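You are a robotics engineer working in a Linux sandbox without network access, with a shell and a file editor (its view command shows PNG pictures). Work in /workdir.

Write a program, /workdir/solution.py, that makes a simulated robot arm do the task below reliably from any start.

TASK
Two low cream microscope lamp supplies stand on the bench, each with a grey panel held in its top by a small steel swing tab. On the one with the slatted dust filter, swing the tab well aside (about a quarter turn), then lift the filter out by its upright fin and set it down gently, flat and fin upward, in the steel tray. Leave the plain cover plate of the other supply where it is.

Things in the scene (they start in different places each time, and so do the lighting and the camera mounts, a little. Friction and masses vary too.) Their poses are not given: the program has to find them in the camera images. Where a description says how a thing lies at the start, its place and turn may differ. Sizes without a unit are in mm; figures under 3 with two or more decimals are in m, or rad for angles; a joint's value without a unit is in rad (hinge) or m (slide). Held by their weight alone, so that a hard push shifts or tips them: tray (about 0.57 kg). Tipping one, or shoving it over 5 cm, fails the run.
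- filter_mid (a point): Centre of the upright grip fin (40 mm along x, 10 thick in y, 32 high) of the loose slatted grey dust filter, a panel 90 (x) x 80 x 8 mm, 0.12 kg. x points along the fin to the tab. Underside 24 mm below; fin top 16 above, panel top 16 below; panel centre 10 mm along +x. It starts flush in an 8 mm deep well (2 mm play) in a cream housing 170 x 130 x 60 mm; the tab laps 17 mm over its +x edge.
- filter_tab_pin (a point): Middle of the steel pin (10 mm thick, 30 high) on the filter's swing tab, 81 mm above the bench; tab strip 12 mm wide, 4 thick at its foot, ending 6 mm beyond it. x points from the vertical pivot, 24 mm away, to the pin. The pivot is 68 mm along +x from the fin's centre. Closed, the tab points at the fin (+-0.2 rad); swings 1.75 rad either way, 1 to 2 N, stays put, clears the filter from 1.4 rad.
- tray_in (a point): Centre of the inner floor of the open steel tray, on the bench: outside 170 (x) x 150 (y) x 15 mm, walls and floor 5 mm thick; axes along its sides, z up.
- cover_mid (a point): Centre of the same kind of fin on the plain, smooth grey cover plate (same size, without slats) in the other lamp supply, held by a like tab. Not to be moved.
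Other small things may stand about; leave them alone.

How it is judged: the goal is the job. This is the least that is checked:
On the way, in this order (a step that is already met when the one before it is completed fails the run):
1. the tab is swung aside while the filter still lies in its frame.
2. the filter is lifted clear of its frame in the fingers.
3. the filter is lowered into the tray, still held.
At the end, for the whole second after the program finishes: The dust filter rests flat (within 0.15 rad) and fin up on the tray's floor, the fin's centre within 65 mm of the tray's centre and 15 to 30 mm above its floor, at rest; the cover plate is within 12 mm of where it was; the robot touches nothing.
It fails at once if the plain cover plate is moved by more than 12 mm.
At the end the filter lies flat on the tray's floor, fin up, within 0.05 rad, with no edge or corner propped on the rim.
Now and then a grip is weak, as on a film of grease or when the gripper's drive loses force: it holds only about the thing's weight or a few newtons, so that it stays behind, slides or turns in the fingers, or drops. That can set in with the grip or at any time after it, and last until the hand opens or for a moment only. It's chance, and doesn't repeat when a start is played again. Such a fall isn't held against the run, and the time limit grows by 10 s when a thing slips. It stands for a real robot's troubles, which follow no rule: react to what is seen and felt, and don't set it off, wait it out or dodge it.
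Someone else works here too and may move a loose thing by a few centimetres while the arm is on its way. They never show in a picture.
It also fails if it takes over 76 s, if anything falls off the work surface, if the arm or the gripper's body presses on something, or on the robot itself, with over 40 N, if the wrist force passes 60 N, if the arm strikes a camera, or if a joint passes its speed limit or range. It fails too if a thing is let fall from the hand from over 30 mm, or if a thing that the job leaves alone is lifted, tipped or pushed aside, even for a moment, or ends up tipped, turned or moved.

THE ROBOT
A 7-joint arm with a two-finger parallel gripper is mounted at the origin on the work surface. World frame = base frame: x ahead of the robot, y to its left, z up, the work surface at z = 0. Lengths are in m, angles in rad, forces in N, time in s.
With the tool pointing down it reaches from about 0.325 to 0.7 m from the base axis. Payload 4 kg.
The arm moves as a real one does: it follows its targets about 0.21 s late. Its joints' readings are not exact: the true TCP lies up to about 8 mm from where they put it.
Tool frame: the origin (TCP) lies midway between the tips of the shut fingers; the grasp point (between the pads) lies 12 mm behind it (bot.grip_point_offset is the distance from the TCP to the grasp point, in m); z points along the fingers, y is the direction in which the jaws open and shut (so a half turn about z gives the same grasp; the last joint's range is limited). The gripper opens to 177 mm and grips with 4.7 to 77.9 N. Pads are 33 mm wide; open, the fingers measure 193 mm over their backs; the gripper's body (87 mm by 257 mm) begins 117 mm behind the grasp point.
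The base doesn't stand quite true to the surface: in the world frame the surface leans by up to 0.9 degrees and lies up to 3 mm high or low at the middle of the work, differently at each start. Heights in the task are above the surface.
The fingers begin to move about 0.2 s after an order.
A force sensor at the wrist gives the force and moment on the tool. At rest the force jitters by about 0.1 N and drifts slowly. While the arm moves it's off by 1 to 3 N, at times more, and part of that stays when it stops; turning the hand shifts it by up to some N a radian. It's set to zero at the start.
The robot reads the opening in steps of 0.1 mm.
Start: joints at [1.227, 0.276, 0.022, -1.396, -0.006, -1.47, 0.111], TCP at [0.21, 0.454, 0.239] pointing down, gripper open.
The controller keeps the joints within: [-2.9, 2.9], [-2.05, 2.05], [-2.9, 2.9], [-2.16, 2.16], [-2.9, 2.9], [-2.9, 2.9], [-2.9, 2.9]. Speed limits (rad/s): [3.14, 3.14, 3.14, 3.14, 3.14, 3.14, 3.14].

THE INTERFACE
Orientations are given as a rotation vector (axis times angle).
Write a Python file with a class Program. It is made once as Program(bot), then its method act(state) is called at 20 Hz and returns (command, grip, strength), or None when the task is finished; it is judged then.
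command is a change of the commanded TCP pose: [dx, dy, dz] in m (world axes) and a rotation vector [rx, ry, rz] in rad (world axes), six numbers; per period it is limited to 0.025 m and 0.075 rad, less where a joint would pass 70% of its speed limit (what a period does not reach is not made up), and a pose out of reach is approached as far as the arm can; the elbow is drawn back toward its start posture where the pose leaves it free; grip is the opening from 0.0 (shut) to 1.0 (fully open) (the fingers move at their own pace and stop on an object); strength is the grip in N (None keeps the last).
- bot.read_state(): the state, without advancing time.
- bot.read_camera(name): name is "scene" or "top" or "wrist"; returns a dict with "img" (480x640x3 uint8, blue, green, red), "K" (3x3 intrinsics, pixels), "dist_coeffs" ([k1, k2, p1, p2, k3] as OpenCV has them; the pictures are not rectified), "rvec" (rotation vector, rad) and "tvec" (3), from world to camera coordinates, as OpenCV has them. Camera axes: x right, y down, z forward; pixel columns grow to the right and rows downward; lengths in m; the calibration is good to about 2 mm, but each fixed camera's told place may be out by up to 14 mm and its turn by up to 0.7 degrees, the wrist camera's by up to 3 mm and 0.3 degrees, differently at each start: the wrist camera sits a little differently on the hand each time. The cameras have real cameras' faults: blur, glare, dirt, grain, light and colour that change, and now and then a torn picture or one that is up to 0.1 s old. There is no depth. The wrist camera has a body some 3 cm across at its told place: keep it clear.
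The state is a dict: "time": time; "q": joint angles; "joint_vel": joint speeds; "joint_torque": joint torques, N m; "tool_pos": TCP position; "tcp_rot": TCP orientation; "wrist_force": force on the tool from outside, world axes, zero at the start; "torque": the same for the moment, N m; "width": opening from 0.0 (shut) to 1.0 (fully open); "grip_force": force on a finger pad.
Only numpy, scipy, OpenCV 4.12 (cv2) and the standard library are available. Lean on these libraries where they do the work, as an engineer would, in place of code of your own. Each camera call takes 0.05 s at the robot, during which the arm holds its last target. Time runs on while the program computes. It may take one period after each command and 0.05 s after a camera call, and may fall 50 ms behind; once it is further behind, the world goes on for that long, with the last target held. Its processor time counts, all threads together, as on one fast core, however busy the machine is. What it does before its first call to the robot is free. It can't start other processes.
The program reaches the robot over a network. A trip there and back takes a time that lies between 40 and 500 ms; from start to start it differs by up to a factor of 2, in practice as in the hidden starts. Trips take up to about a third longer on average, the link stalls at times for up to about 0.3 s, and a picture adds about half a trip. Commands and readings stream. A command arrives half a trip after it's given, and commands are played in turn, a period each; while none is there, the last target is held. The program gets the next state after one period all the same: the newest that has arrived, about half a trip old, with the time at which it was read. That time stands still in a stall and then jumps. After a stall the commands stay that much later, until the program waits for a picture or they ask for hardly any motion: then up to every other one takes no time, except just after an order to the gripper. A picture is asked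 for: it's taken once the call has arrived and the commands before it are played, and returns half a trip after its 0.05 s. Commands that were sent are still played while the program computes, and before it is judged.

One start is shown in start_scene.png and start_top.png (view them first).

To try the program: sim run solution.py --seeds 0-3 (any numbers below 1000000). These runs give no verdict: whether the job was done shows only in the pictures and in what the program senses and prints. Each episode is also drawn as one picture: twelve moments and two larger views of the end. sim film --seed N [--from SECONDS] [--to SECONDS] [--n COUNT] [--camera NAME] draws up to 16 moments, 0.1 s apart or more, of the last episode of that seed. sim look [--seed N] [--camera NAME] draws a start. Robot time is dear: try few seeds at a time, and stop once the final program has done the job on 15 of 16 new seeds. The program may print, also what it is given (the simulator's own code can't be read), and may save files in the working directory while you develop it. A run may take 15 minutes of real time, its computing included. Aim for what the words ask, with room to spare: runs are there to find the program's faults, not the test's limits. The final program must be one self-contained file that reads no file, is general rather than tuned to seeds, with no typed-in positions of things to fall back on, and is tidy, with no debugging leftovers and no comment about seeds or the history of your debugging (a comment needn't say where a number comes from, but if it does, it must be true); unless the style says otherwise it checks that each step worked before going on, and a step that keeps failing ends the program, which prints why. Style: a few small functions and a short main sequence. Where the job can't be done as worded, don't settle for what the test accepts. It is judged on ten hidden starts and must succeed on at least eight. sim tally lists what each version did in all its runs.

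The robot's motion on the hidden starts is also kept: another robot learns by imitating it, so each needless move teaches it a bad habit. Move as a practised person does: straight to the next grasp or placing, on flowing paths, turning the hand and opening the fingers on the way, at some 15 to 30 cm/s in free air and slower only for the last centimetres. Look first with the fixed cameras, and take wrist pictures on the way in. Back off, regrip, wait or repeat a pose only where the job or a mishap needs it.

View /workdir/start_scene.png

View /workdir/start_top.png

```bash
cd /workdir; ls -la; sim --help; sim run --help; sim look --help; sim film --help; nproc; python3 -c "import cv2,scipy,sys;print(cv2.__version__,scipy.__version__,sys.version)"
```

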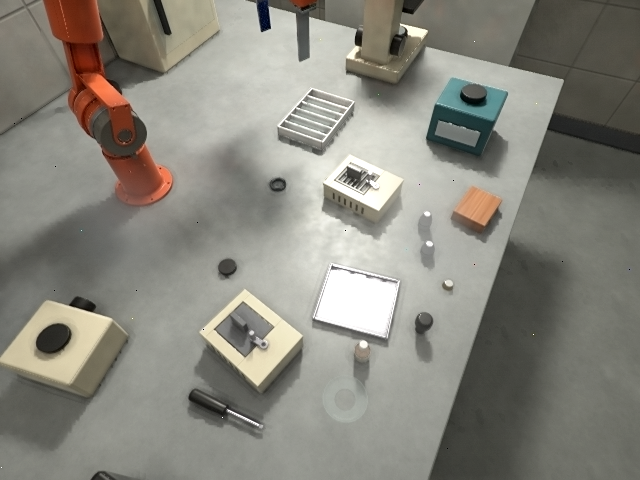

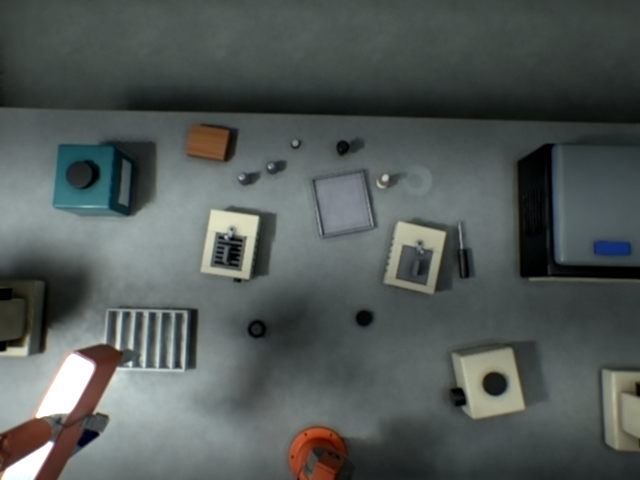

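```text
total 716
drwxr-xr-x  3 agent agent   4096 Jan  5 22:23 .
drwxr-xr-x 23 root  root    4096 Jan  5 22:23 ..
drwxr-xr-x  2 agent agent   4096 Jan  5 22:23 pics
-rw-r--r--  1 agent agent 388449 Jan  1  1970 start_scene.png
-rw-r--r--  1 agent agent 328287 Jan  1  1970 start_top.png
usage: sim [-h] {run,look,film,tally} ...

positional arguments:
  {run,look,film,tally}

options:
  -h, --help            show this help message and exit
usage: sim run [-h] [--seeds SEEDS] [--film] program

positional arguments:
  program

options:
  -h, --help     show this help message and exit
  --seeds SEEDS
  --film
usage: sim look [-h] [--seed SEED] [--camera CAMERA]

options:
  -h, --help       show this help message and exit
  --seed SEED
  --camera CAMERA
usage: sim film [-h] [--seed SEED] [--from START] [--to STOP] [--n N]
                [--camera CAMERA]

options:
  -h, --help       show this help message and exit
  --seed SEED
  --from START
  --to STOP
  --n N
  --camera CAMERA
4
4.12.0 1.16.1 3.13.15 (main, Aug  5 2026, 12:25:43) [GCC 15.3.0]
```

```bash
cd /workdir; mkdir -p d; cat > probe0.py <<'E'
import numpy as np, cv2, pickle, os, time
class Program:
    def __init__(s,bot):
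        s.bot=bot
        st=bot.read_state(); print(st, bot.grip_point_offset, [a for a in dir(bot) if not a.startswith('_')])
        d={}
        for n in ('scene','top','wrist'):
            d[n]=bot.read_camera(n); print(n,bot.read_state()['time'],{k:np.round(v,4).tolist() for k,v in d[n].items() if k!='img'})
        d['st']=st
        i=0
        while os.path.exists(f'/workdir/d/s{i}.pkl'): i+=1
        print('saved',i)
        pickle.dump(d,open(f'/workdir/d/s{i}.pkl','wb'))
    def act(s,st): return None
E
time sim run probe0.py --seeds 0-1; ls d pics
```

```text
seed 0: ran (2.23 s)
  peaks (forces smoothed over 0.04 s; joint_speed as a share of its limit): {'wrist_N': 0.01, 'joint_speed': 0.0}
  printed:
    {'time': 0.0, 'q': array([ 1.22767399,  0.27983058,  0.02608797, -1.39633567, -0.00398489,
           -1.46788139,  0.11154375]), 'joint_vel': array([-1.12959092e-03, -5.28917278e-04, -1.00097230e-03,  8.49871282e-04,
            3.18280080e-04,  1.39117990e-03,  3.52526301e-05]), 'joint_torque': array([-1.25823310e-01, -2.16340038e+01, -9.98663244e-01,  1.53865793e+01,
           -1.03417624e+00, -6.46478869e-03,  2.22496936e-02]), 'tool_pos': array([0.20736825, 0.45584006, 0.23618225]), 'tcp_rot': array([-2.64266201, -1.69689688,  0.00608923]), 'wrist_force': array([0., 0., 0.]), 'torque': array([-0.00135708, -0.00087781, -0.00204127]), 'grip_force': 0.0, 'width': 0.9999098083427284} 0.0115 ['MotionError', 'grip_point_offset', 'read_camera', 'read_state']
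    scene 0.2083 {'K': [[398.4, 0.0, 318.0], [0.0, 398.4, 247.5], [0.0, 0.0, 1.0]], 'dist_coeffs': [0.0368, 0.0, 0.0, 0.0, 0.0], 'rvec': [2.4695, 0.5897, -0.1837], 'tvec': [-0.501, -0.1616, 1.1473]}
    top 0.5583 {'K': [[438.3467, 0.0, 319.5], [0.0, 438.3467, 239.5], [0.0, 0.0, 1.0]], 'dist_coeffs': [-0.05, 0.06, 0.0, 0.0, 0.0], 'rvec': [2.1553, -2.1843, 0.0962], 'tvec': [-0.0064, 0.5861, 1.1697]}
    wrist 0.8583 {'K': [[432.4, 0.0, 320.5], [0.0, 432.2, 239.9], [0.0, 0.0, 1.0]], 'dist_coeffs': [-0.028, 0.0185, 0.0, 0.0, 0.0], 'rvec': [-2.8528, 0.6196, 0.0738], 'tvec': [-0.0188, 0.4587, 0.5779]}
    saved 1
seed 1: ran (1.92 s)
  peaks (forces smoothed over 0.04 s; joint_speed as a share of its limit): {'wrist_N': 0.55, 'joint_speed': 0.0}
  printed:
    {'time': 0.0, 'q': array([ 1.22887107,  0.2797544 ,  0.02616826, -1.40004509, -0.00613501,
           -1.4695879 ,  0.11114609]), 'joint_vel': array([ 0.00296908,  0.00393002,  0.00359753, -0.00075734,  0.00154634,
            0.0008438 , -0.00045509]), 'joint_torque': array([ -0.32473262, -21.27753356,  -0.90784826,  11.72019161,
            -1.58138782,   0.06276324,   0.0309629 ]), 'tool_pos': array([0.20687222, 0.45372315, 0.23495488]), 'tcp_rot': array([ 2.63853174,  1.69782631, -0.01048693]), 'wrist_force': array([0., 0., 0.]), 'torque': array([ 0.00201434, -0.00460872,  0.00136354]), 'grip_force': 0.0, 'width': 0.9999098083427284} 0.0115 ['MotionError', 'grip_point_offset', 'read_camera', 'read_state']
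    scene 0.1417 {'K': [[398.4, 0.0, 318.0], [0.0, 398.4, 247.5], [0.0, 0.0, 1.0]], 'dist_coeffs': [0.0368, 0.0, 0.0, 0.0, 0.0], 'rvec': [2.4346, 0.5672, -0.1982], 'tvec': [-0.5112, -0.1534, 1.1282]}
    top 0.3583 {'K': [[438.3467, 0.0, 319.5], [0.0, 438.3467, 239.5], [0.0, 0.0, 1.0]], 'dist_coeffs': [-0.05, 0.06, 0.0, 0.0, 0.0], 'rvec': [2.1496, -2.1941, 0.0946], 'tvec': [0.02, 0.5704, 1.1865]}
    wrist 0.5833 {'K': [[432.4, 0.0, 320.5], [0.0, 432.2, 239.9], [0.0, 0.0, 1.0]], 'dist_coeffs': [-0.028, 0.0185, 0.0, 0.0, 0.0], 'rvec': [-2.8477, 0.616, 0.0712], 'tvec': [-0.0208, 0.455, 0.5784]}
    saved 0
2 run
d:
s0.pkl
s1.pkl

pics:

real	0m4.156s
user	0m0.026s
sys	0m0.000s
```

```bash
cd /workdir; sim look --seed 2 --camera wrist; sim look --seed 3; sed -i 's/print(st.*$/pass/; s/; print(n,bot.*$//' probe0.py; for s in 2 3 4 5 6 7 8 9 10 11 12 13 14 15; do sim run probe0.py --seeds $s | grep -E "saved|ran"; done; mv d/s0.pkl d/t; mv d/s1.pkl d/s0.pkl; mv d/t d/s1.pkl; ls . pics; sim tally
```

```text
picture: /workdir/pics/look_1.png
picture: /workdir/pics/look_2.png
seed 2: ran (1.98 s)
    saved 2
seed 3: ran (2.24 s)
    saved 3
seed 4: ran (1.92 s)
    saved 4
seed 5: ran (2.07 s)
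    saved 5
seed 6: ran (1.99 s)
    saved 6
seed 7: ran (2.02 s)
    saved 7
seed 8: ran (2.19 s)
    saved 8
seed 9: ran (1.87 s)
    saved 9
seed 10: ran (1.89 s)
    saved 10
seed 11: ran (2.06 s)
    saved 11
seed 12: ran (2.09 s)
    saved 12
seed 13: ran (2.19 s)
    saved 13
seed 14: ran (2.25 s)
    saved 14
seed 15: ran (2.1 s)
    saved 15
.:
d
pics
probe0.py
start_scene.png
start_top.png

pics:
look_1.png
look_2.png
version 1, probe0.py: 2 runs, on seeds 0-1; peak wrist force 1 N, highest fall 0 mm, largest shift of a thing to be left alone 0 mm
version 2, probe0.py: 14 runs, on seeds 2-15; peak wrist force 1 N, highest fall 0 mm, largest shift of a thing to be left alone 0 mm
The program as it stands hasn't run.
```

```bash
cd /workdir; cat > mont.py <<'E'
import pickle,cv2,numpy as np
from scipy.spatial.transform import Rotation as R
D=[pickle.load(open(f'd/s{i}.pkl','rb')) for i in range(16)]
for n in ('top','scene'):
  for h in (0,1):
    im=np.vstack([np.hstack([D[h*8+r*3+c][n]['img'] if r*3+c<8 else D[h*8]['wrist']['img'] for c in range(3)]) for r in range(3)])
    cv2.imwrite(f'm_{n}{h}.png',im)
for d in D[:5]:
  for n in ('top','scene','wrist'):
    c=d[n];Rc=R.from_rotvec(c['rvec']).as_matrix();p=-Rc.T@c['tvec'];print(n,p.round(3),end=' ')
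  Rt=R.from_rotvec(d['st']['tcp_rot']).as_matrix()
  print('\n',Rt.T@(p-d['st']['tool_pos']),'\n',(Rt.T@Rc.T).round(3),'\n',Rt.round(2))
E
python3 mont.py
```

View /workdir/m_top0.png

View /workdir/m_top1.png

View /workdir/m_scene0.png

View /workdir/m_scene1.png

```text
top [ 0.473 -0.021  1.22 ] scene [ 0.803 -0.482  0.847] wrist [0.258 0.517 0.46 ] 
 [ 0.07555995  0.01964001 -0.22386059] 
 [[ 0.001 -0.975 -0.222]
 [ 1.     0.001  0.001]
 [-0.001 -0.222  0.975]] 
 [[ 0.42  0.91 -0.  ]
 [ 0.91 -0.42 -0.  ]
 [-0.   -0.   -1.  ]]
top [0.459 0.003 1.234] scene [ 0.819 -0.495  0.801] wrist [0.257 0.516 0.458] 
 [ 0.07553806  0.01960276 -0.2237443 ] 
 [[ 0.001 -0.975 -0.223]
 [ 1.     0.001  0.001]
 [-0.001 -0.223  0.975]] 
 [[ 0.41  0.91 -0.  ]
 [ 0.91 -0.41 -0.01]
 [-0.01 -0.   -1.  ]]
top [0.459 0.002 1.248] scene [ 0.817 -0.469  0.82 ] wrist [0.257 0.517 0.46 ] 
 [ 0.07555201  0.01965166 -0.22386475] 
 [[ 0.001 -0.975 -0.222]
 [ 1.     0.001  0.001]
 [-0.001 -0.222  0.975]] 
 [[ 0.42  0.91 -0.  ]
 [ 0.91 -0.42 -0.  ]
 [-0.   -0.   -1.  ]]
top [ 0.457 -0.006  1.242] scene [ 0.809 -0.479  0.827] wrist [0.259 0.515 0.462] 
 [ 0.07555449  0.01967932 -0.22390036] 
 [[ 0.001 -0.975 -0.222]
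 [ 1.     0.001  0.001]
 [-0.001 -0.222  0.975]] 
 [[ 0.42  0.91 -0.  ]
 [ 0.91 -0.42  0.  ]
 [ 0.   -0.   -1.  ]]
top [ 0.459 -0.008  1.234] scene [ 0.824 -0.451  0.837] wrist [0.257 0.517 0.46 ] 
 [ 0.07555499  0.01960026 -0.22386077] 
 [[ 0.001 -0.975 -0.222]
 [ 1.     0.001  0.001]
 [-0.001 -0.222  0.975]] 
 [[ 0.41  0.91 -0.  ]
 [ 0.91 -0.41 -0.  ]
 [-0.   -0.   -1.  ]]
```

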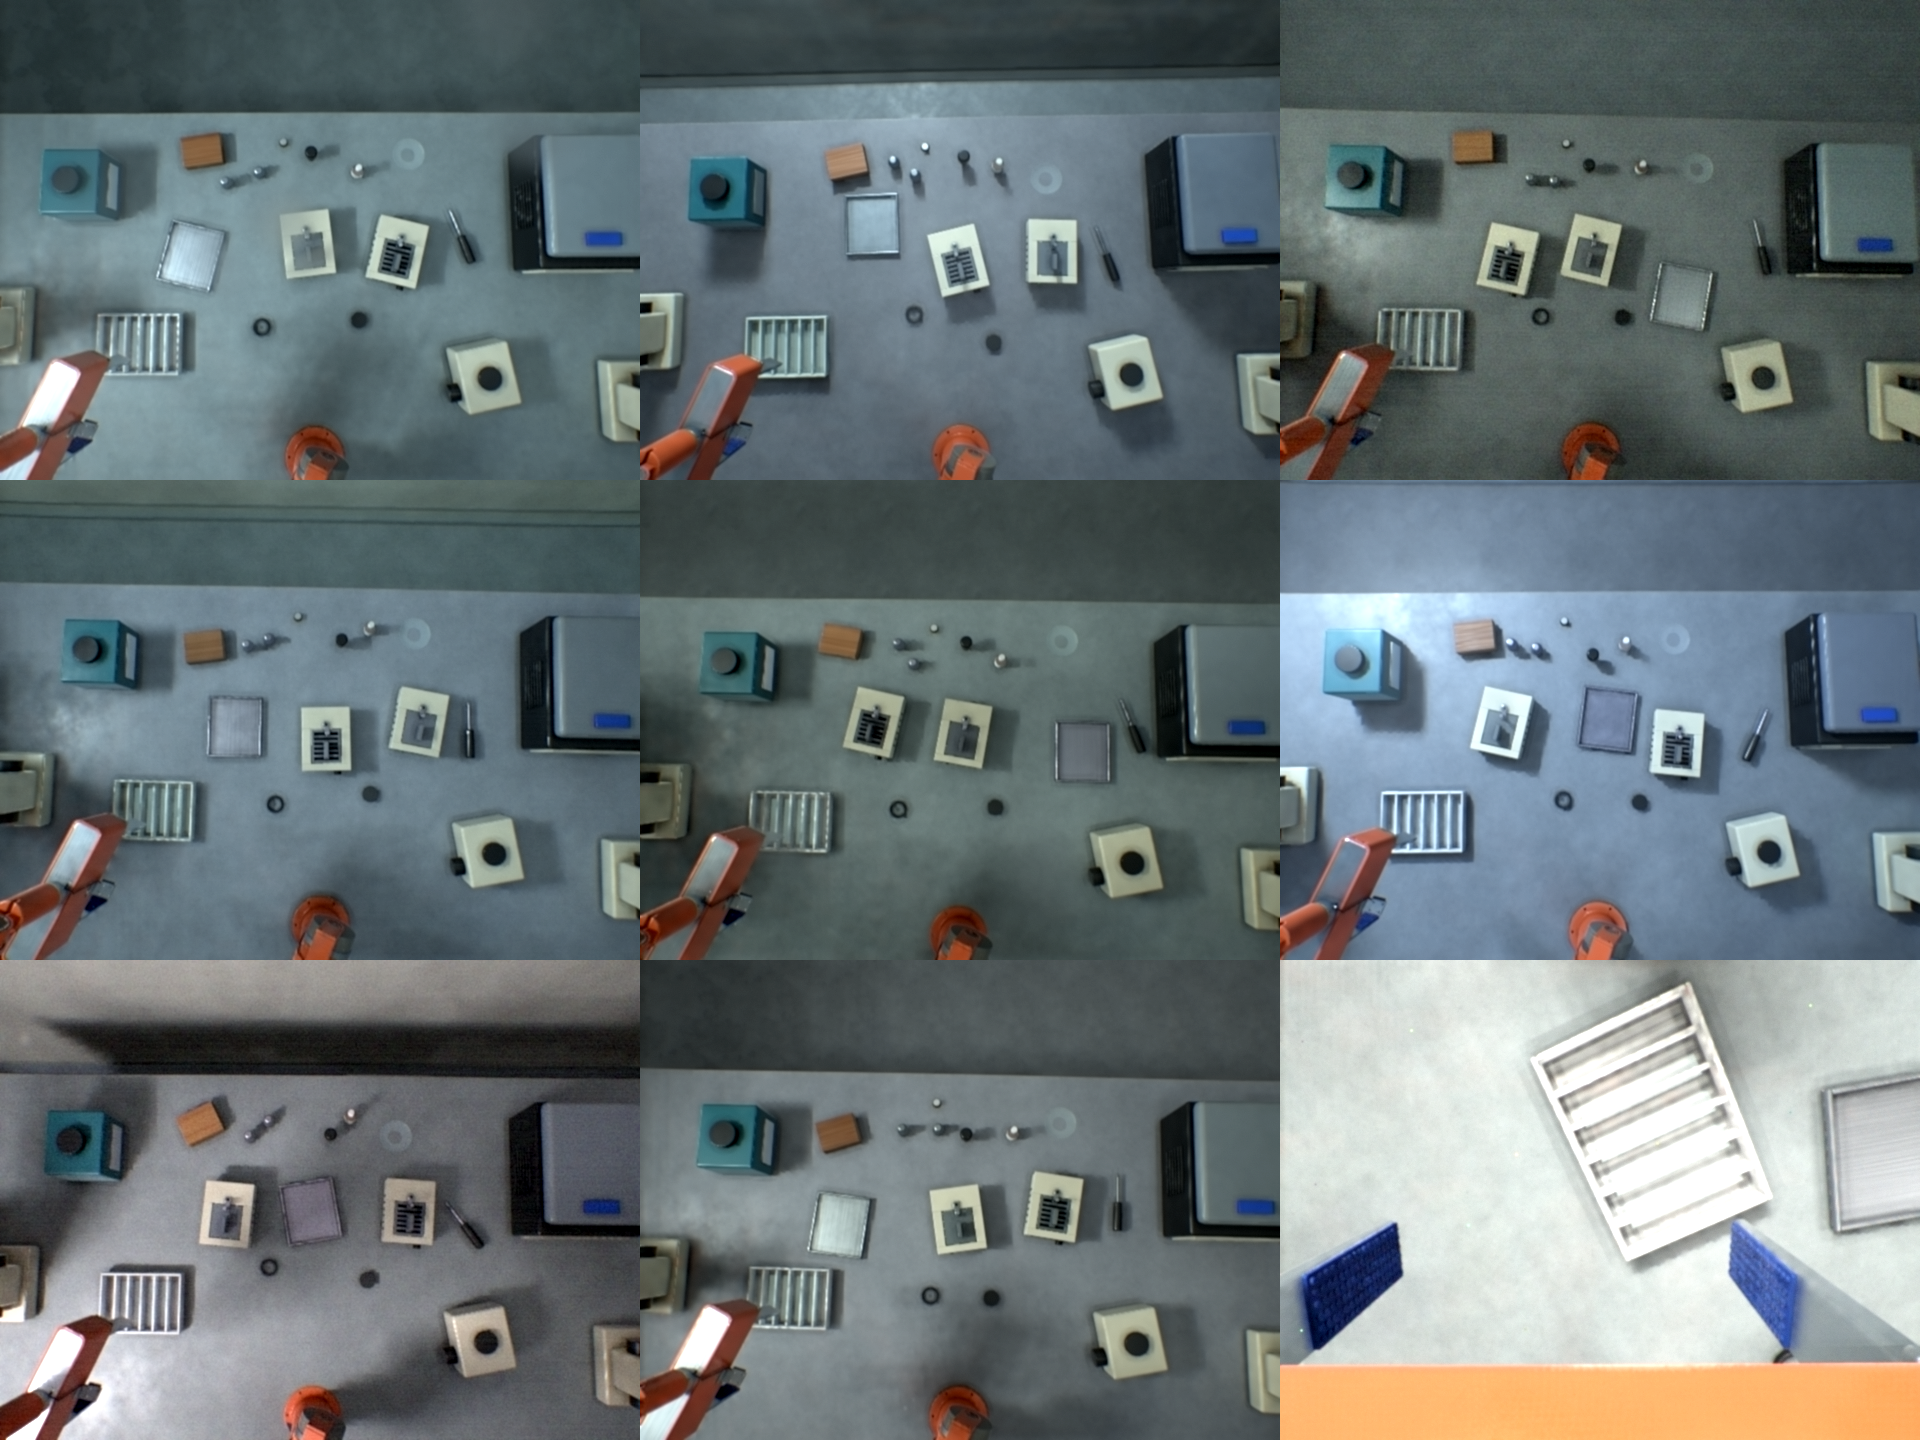

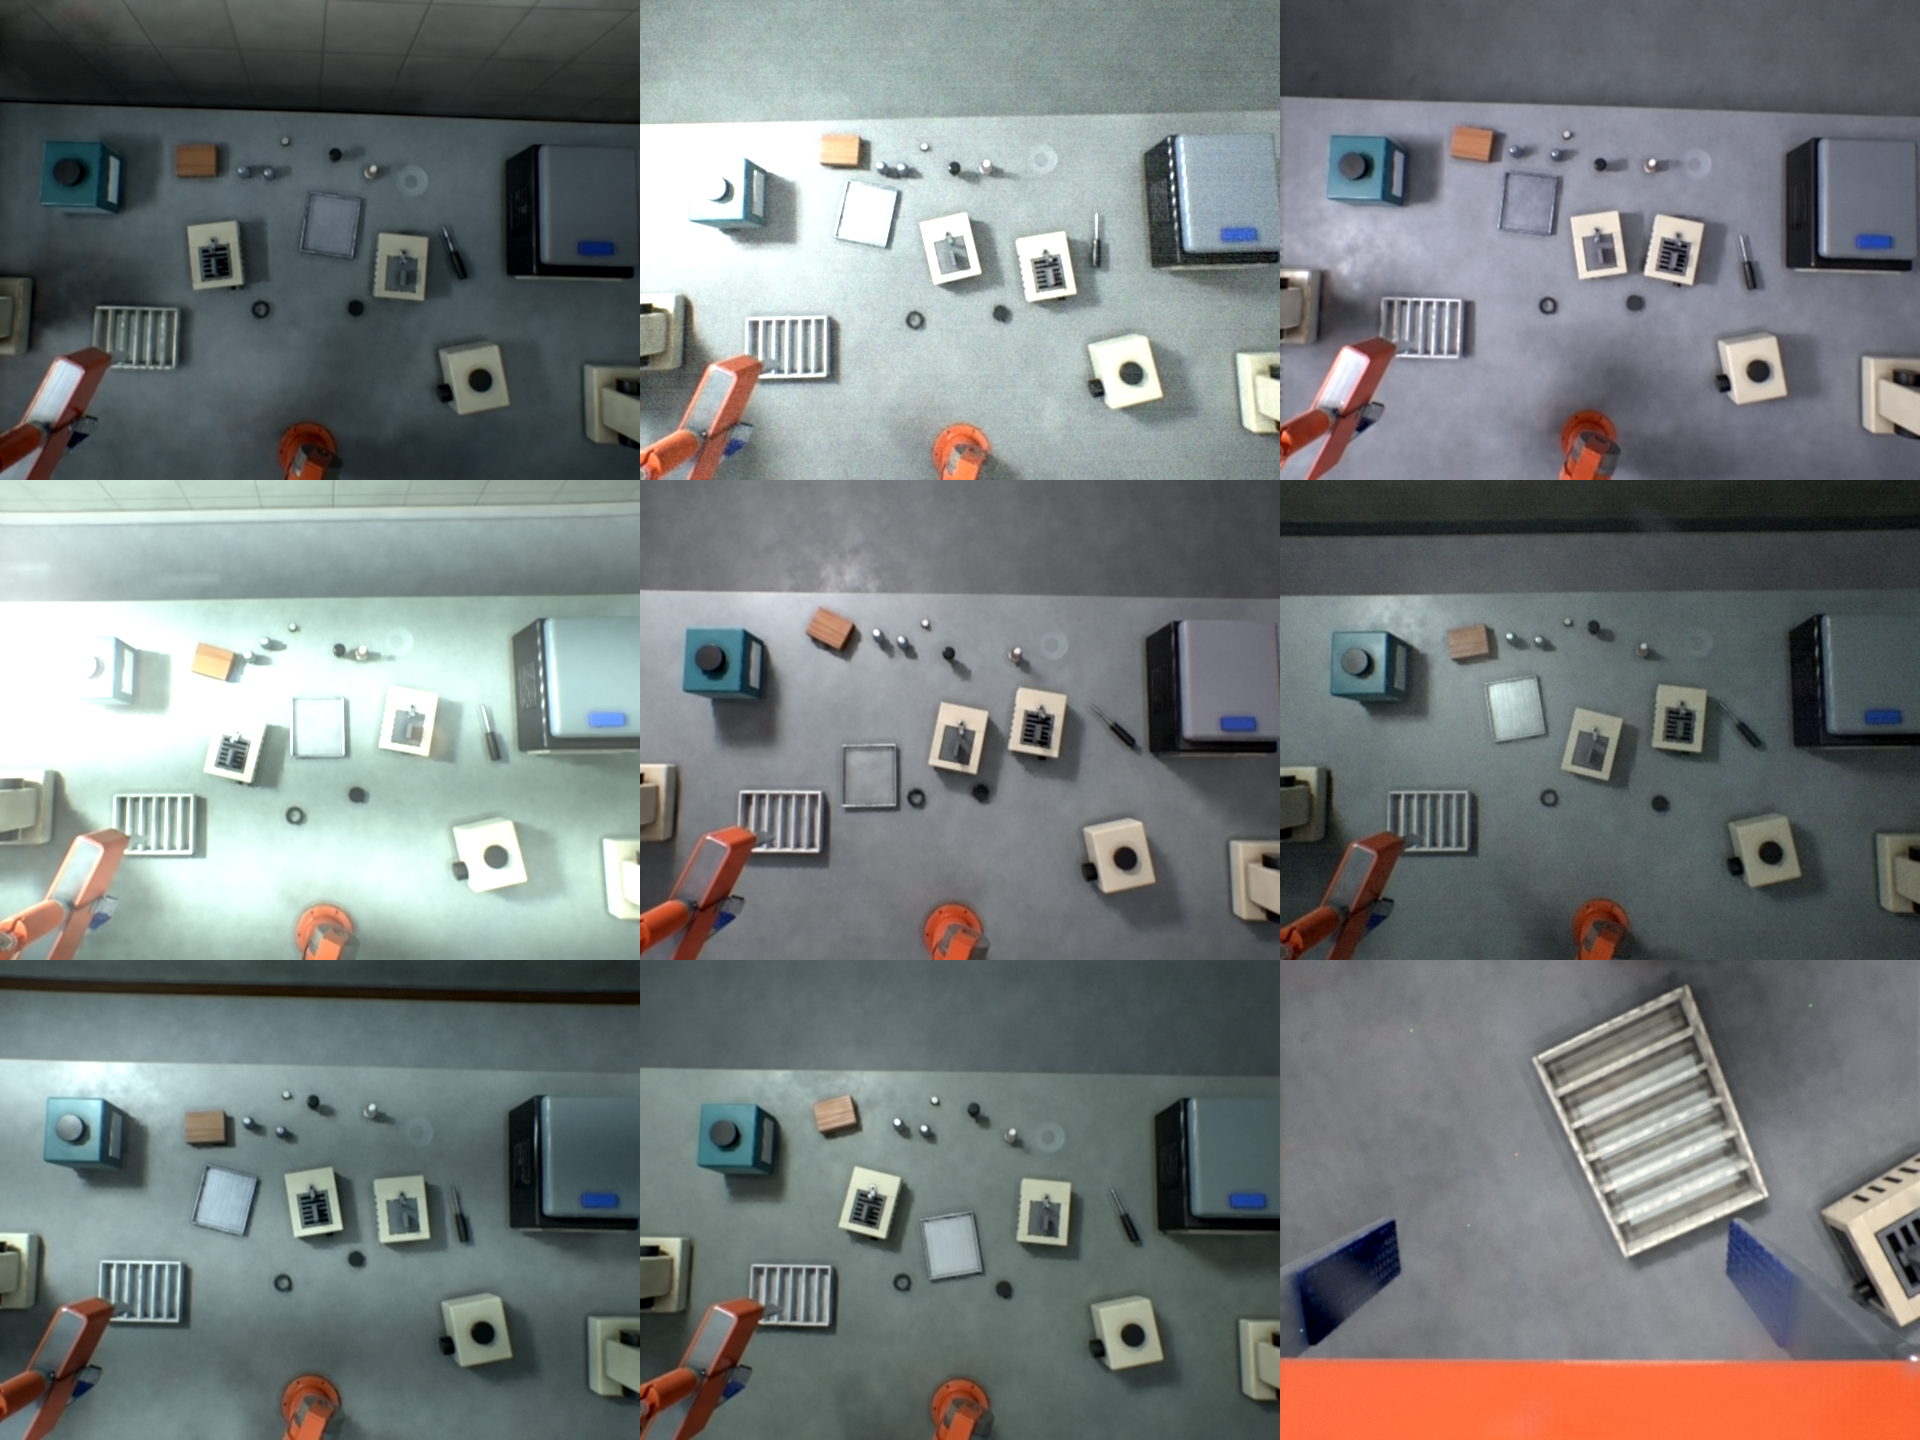

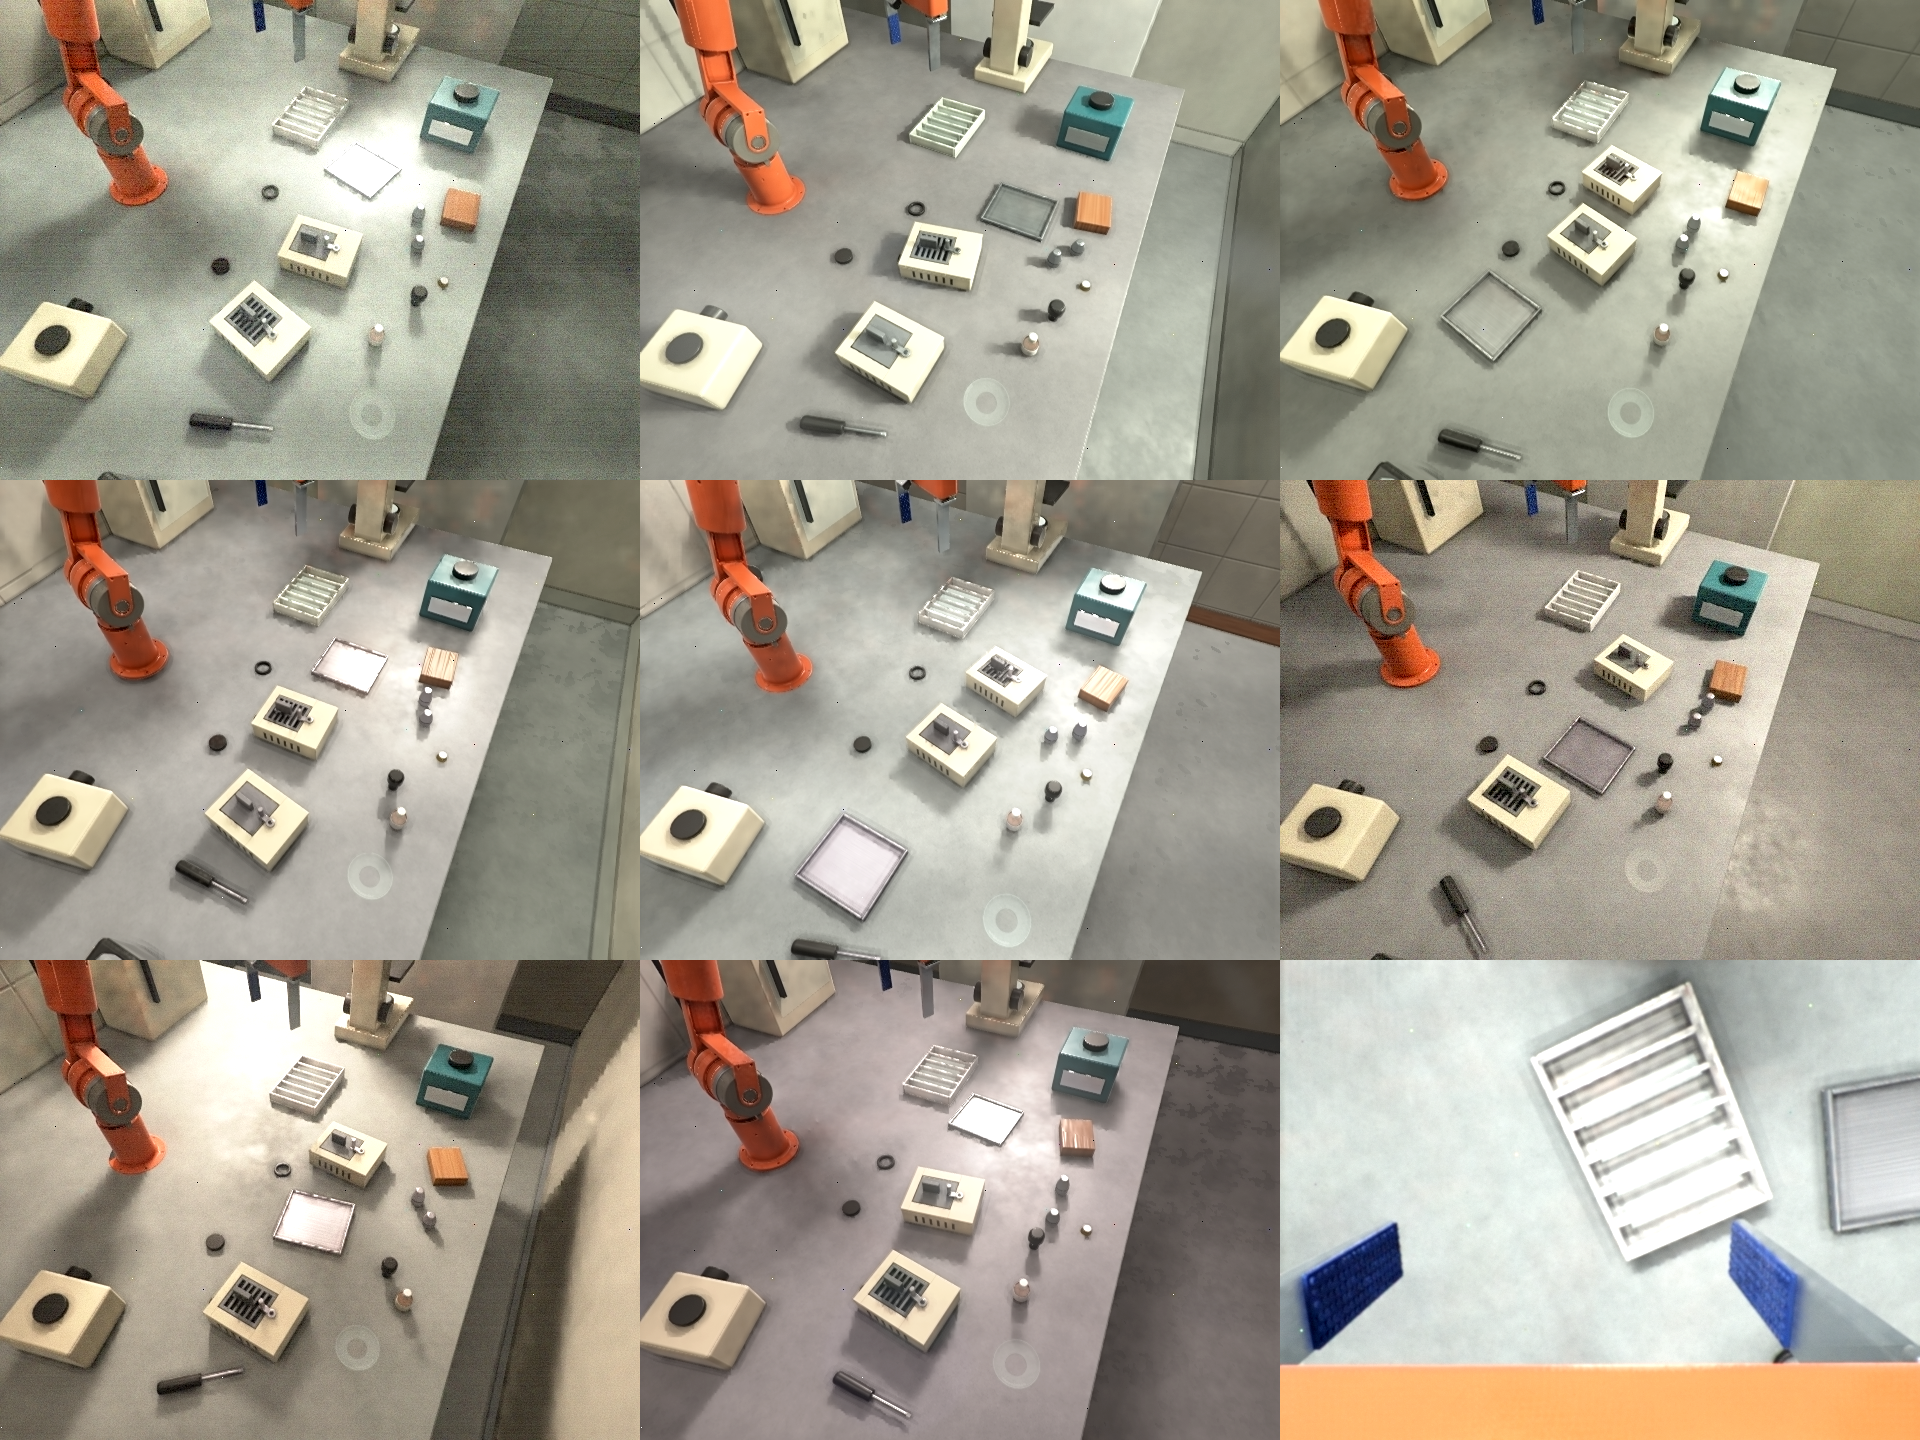

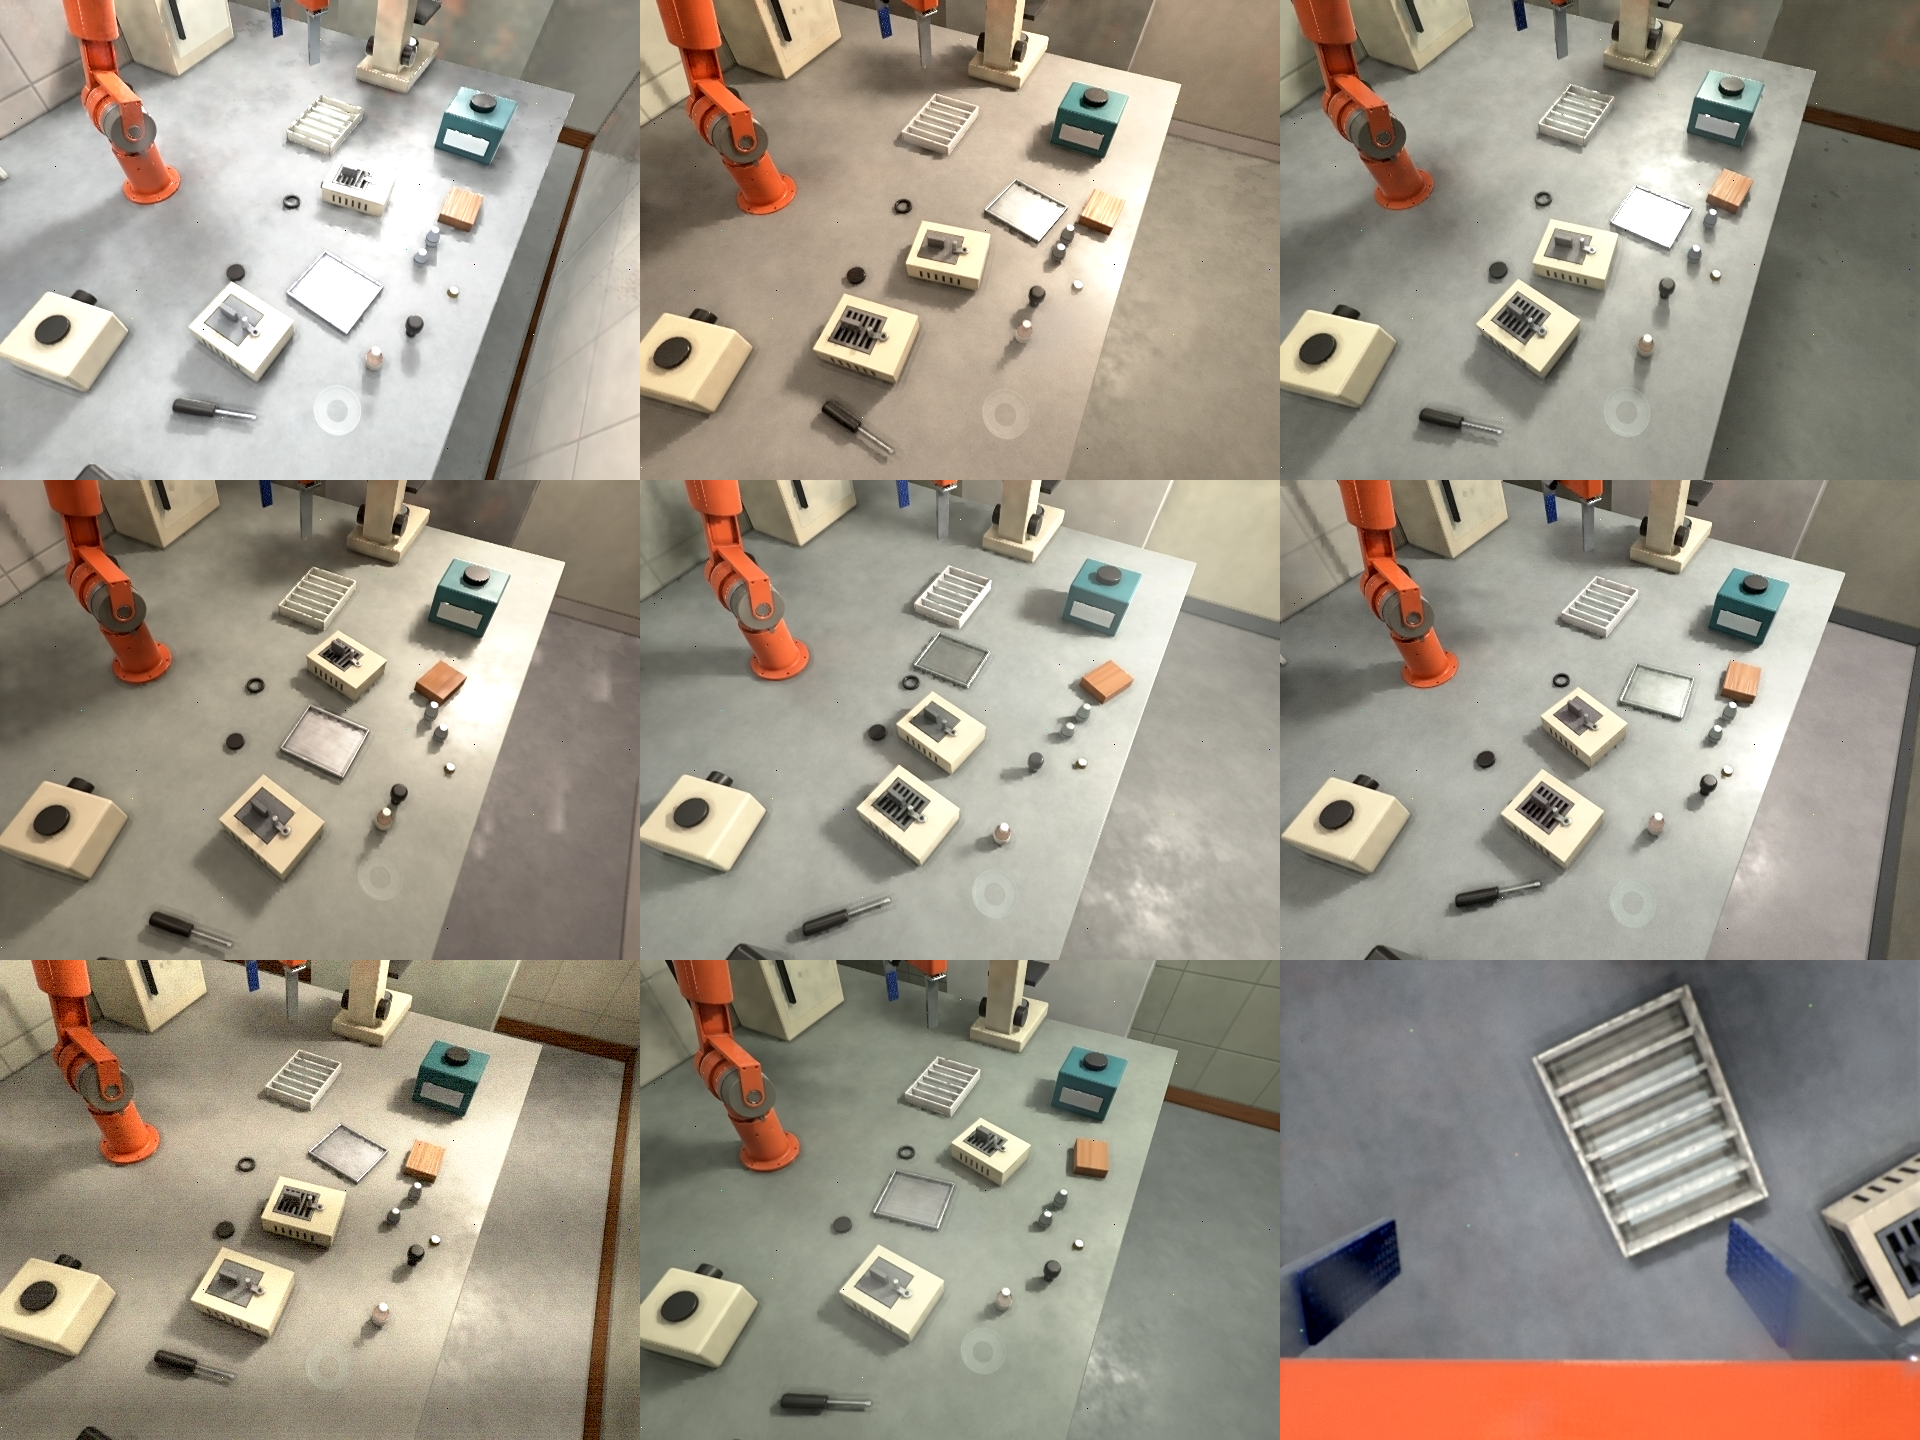

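```bash
cd /workdir; cat > vis.py <<'E'
import cv2, numpy as np
from scipy.spatial.transform import Rotation as Rot
def turn(yaw): return Rot.from_rotvec([0,0,yaw])
class Picture:
    def __init__(s, shot):
        s.K=np.array(shot['K']); s.bgr=cv2.undistort(shot['img'],s.K,np.array(shot['dist_coeffs']))
        s.grey=cv2.GaussianBlur(cv2.cvtColor(s.bgr,cv2.COLOR_BGR2GRAY).astype(np.float32),(0,0),0.7)
        s.P=s.K@np.c_[Rot.from_rotvec(shot['rvec']).as_matrix(),shot['tvec']]
    def plan(s,centre,yaw,half,res):
        n=int(half/res); A=turn(yaw).as_matrix()[:,:2]*res
        G=np.vstack([np.c_[A,centre-A@[n,n]],[0,0,1]])
        return cv2.warpPerspective(s.grey,s.P@G,(2*n+1,2*n+1),flags=cv2.INTER_LINEAR|cv2.WARP_INVERSE_MAP,borderMode=cv2.BORDER_REPLICATE),G[:3]
def paint(boxes,res):
    nx,ny=[int(b/2/res) for b in boxes[0][1:3]]
    y,x=np.mgrid[-ny:ny+1,-nx:nx+1]*res
    t=np.zeros(x.shape)
    for cx,lx,ly,v in boxes:
        t+=(v-t)*np.clip((lx/2-abs(x-cx))/res+.5,0,1)*np.clip((ly/2-abs(y))/res+.5,0,1)
    return cv2.GaussianBlur(t.astype(np.float32),(0,0),.7)
def edges(v): return np.sqrt(cv2.magnitude(cv2.Sobel(v,-1,1,0),cv2.Sobel(v,-1,0,1))+10)
HOUS=[(0,.178,.138,.5),(0,.17,.13,1),(-.01,.094,.084,0),(.042,.03,.014,.3)]
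TRAY=[(0,.2,.18,0),(0,.176,.156,1),(0,.152,.132,0)]
def search(pics,boxes,feat,centre,half,yaws,res,avoid=()):
    T=paint(boxes,res);best=(-1,)
    for yaw in yaws:
        S=[]
        for p in pics:
            v,G=p.plan(centre,yaw,half,res)
            S.append(cv2.matchTemplate(feat(v),T,cv2.TM_CCOEFF_NORMED))
        sc=np.mean([S[0]]+[cv2.dilate(x,np.ones((13,13))) for x in S[1:]],0)
        G[:,2]+=G[:,:2]@[T.shape[1]//2,T.shape[0]//2]
        for a in avoid:
            u=np.linalg.solve(G[:2,:2],a[:2]-G[:2,2]); cv2.circle(sc,tuple(int(k) for k in u),int(.11/res),-1,-1)
        _,m,_,uv=cv2.minMaxLoc(sc)
        if m>best[0]: best=(m,G@[*uv,1],yaw)
    return best
def survey(pics,extra=False):
    Y=np.arange(-.8,.81,.1);H=[]
    for k in range(2+extra): H.append(search(pics,HOUS,lambda v:v,np.array([.5,0,.06]),.46,Y,.004,[h[1] for h in H]))
    T=[]
    for k in range(1+extra): T.append(search(pics,TRAY,edges,np.array([.5,0,.012]),.46,Y,.004,[h[1] for h in H[:2]+T]))
    return H,T
def slat(p,h):
    v,_=p.plan(h[1]+turn(h[2]).apply([-.01,0,0]),h[2],.06,.002)
    return np.abs(np.diff(v[15:46,15:46],axis=1)).mean()/np.percentile(v,80)
if __name__=='__main__':
    import pickle,time
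    cv2.setNumThreads(1);np.set_printoptions(precision=3,suppress=True)
    for i in range(16):
        d=pickle.load(open(f'd/s{i}.pkl','rb'));t=time.process_time()
        pics=[Picture(d['top']),Picture(d['scene'])]
        H,T=survey(pics,True)
        print(i,*[f'{h[0]:.2f} {h[1][:2]} {h[2]:.1f} |' for h in H+T],np.array([slat(pics[0],h) for h in H[:2]]),round(time.process_time()-t,2))
E
python3 vis.py
```

```text
0 0.90 [ 0.545 -0.221] -0.2 | 0.86 [0.57  0.019] 0.1 | 0.73 [0.845 0.252] 0.1 | 0.58 [0.549 0.341] -0.2 | 0.43 [0.877 0.151] -0.1 | [0.042 0.007] 0.31
1 0.83 [0.509 0.014] 0.2 | 0.77 [ 0.532 -0.24 ] -0.0 | 0.64 [ 0.212 -0.43 ] 0.2 | 0.58 [0.62  0.252] -0.0 | 0.42 [0.471 0.145] 0.2 | [0.036 0.006] 0.16
2 0.89 [0.528 0.239] -0.2 | 0.86 [0.552 0.014] -0.2 | 0.67 [0.848 0.272] -0.0 | 0.65 [ 0.433 -0.248] -0.2 | 0.41 [ 0.528 -0.124] -0.2 | [0.039 0.01 ] 0.16
3 0.88 [ 0.501 -0.012] 0.1 | 0.86 [ 0.557 -0.265] -0.2 | 0.65 [0.765 0.28 ] 0.1 | 0.62 [0.54  0.244] -0.0 | 0.36 [0.86  0.224] -0.0 | [0.046 0.008] 0.15
4 0.90 [0.538 0.005] -0.2 | 0.90 [0.567 0.248] -0.2 | 0.71 [0.794 0.284] -0.1 | 0.67 [ 0.488 -0.332] -0.0 | 0.41 [ 0.848 -0.16 ] -0.0 | [0.007 0.034] 0.15
5 0.87 [ 0.498 -0.217] -0.1 | 0.85 [0.563 0.252] -0.2 | 0.64 [ 0.222 -0.44 ] 0.2 | 0.61 [ 0.56  -0.038] -0.1 | 0.40 [0.86  0.356] -0.0 | [0.037 0.01 ] 0.16
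6 0.90 [ 0.546 -0.258] -0.1 | 0.82 [0.532 0.234] -0.1 | 0.67 [0.821 0.253] -0.2 | 0.65 [0.56  0.004] 0.2 | 0.37 [0.725 0.066] 0.8 | [0.043 0.009] 0.16
7 0.89 [ 0.56  -0.239] -0.1 | 0.86 [0.518 0.012] 0.2 | 0.70 [0.771 0.302] 0.3 | 0.68 [0.502 0.341] -0.1 | 0.37 [0.86  0.248] -0.0 | [0.039 0.009] 0.16
8 0.80 [0.522 0.253] 0.2 | 0.80 [ 0.504 -0.248] -0.0 | 0.63 [ 0.213 -0.458] 0.2 | 0.62 [ 0.627 -0.061] -0.1 | 0.40 [0.865 0.152] -0.1 | [0.042 0.008] 0.16
9 0.86 [ 0.512 -0.236] 0.1 | 0.81 [0.568 0.026] 0.2 | 0.63 [0.847 0.264] -0.2 | 0.69 [0.679 0.258] -0.2 | 0.34 [0.742 0.39 ] 0.1 | [0.041 0.013] 0.16
10 0.89 [ 0.53  -0.214] -0.2 | 0.87 [ 0.535 -0.009] 0.2 | 0.64 [ 0.48 -0.43] 0.5 | 0.68 [0.66  0.193] -0.1 | 0.42 [ 0.508 -0.361] -0.2 | [0.041 0.009] 0.16
11 0.86 [0.488 0.243] -0.2 | 0.84 [ 0.555 -0.232] -0.2 | 0.61 [0.727 0.255] -0.1 | 0.59 [0.548 0.012] -0.0 | 0.49 [ 0.529 -0.381] -0.2 | [0.03  0.007] 0.16
12 0.85 [ 0.563 -0.213] -0.2 | 0.84 [0.521 0.004] -0.2 | 0.71 [ 0.22  -0.432] 0.2 | 0.63 [0.424 0.236] -0.0 | 0.39 [ 0.522 -0.355] -0.2 | [0.04  0.009] 0.16
13 0.89 [ 0.584 -0.209] -0.1 | 0.87 [0.519 0.033] -0.2 | 0.68 [ 0.234 -0.438] 0.2 | 0.65 [0.623 0.241] 0.2 | 0.38 [0.3  0.28] -0.0 | [0.034 0.009] 0.16
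14 0.86 [0.542 0.013] 0.2 | 0.83 [ 0.531 -0.226] 0.1 | 0.63 [0.738 0.269] 0.1 | 0.65 [0.543 0.252] -0.2 | 0.36 [0.276 0.272] -0.0 | [0.041 0.009] 0.15
15 0.88 [0.553 0.263] -0.2 | 0.82 [ 0.535 -0.213] -0.1 | 0.60 [ 0.809 -0.032] 0.8 | 0.67 [0.436 0.032] 0.2 | 0.39 [ 0.512 -0.363] -0.1 | [0.035 0.008] 0.16
```

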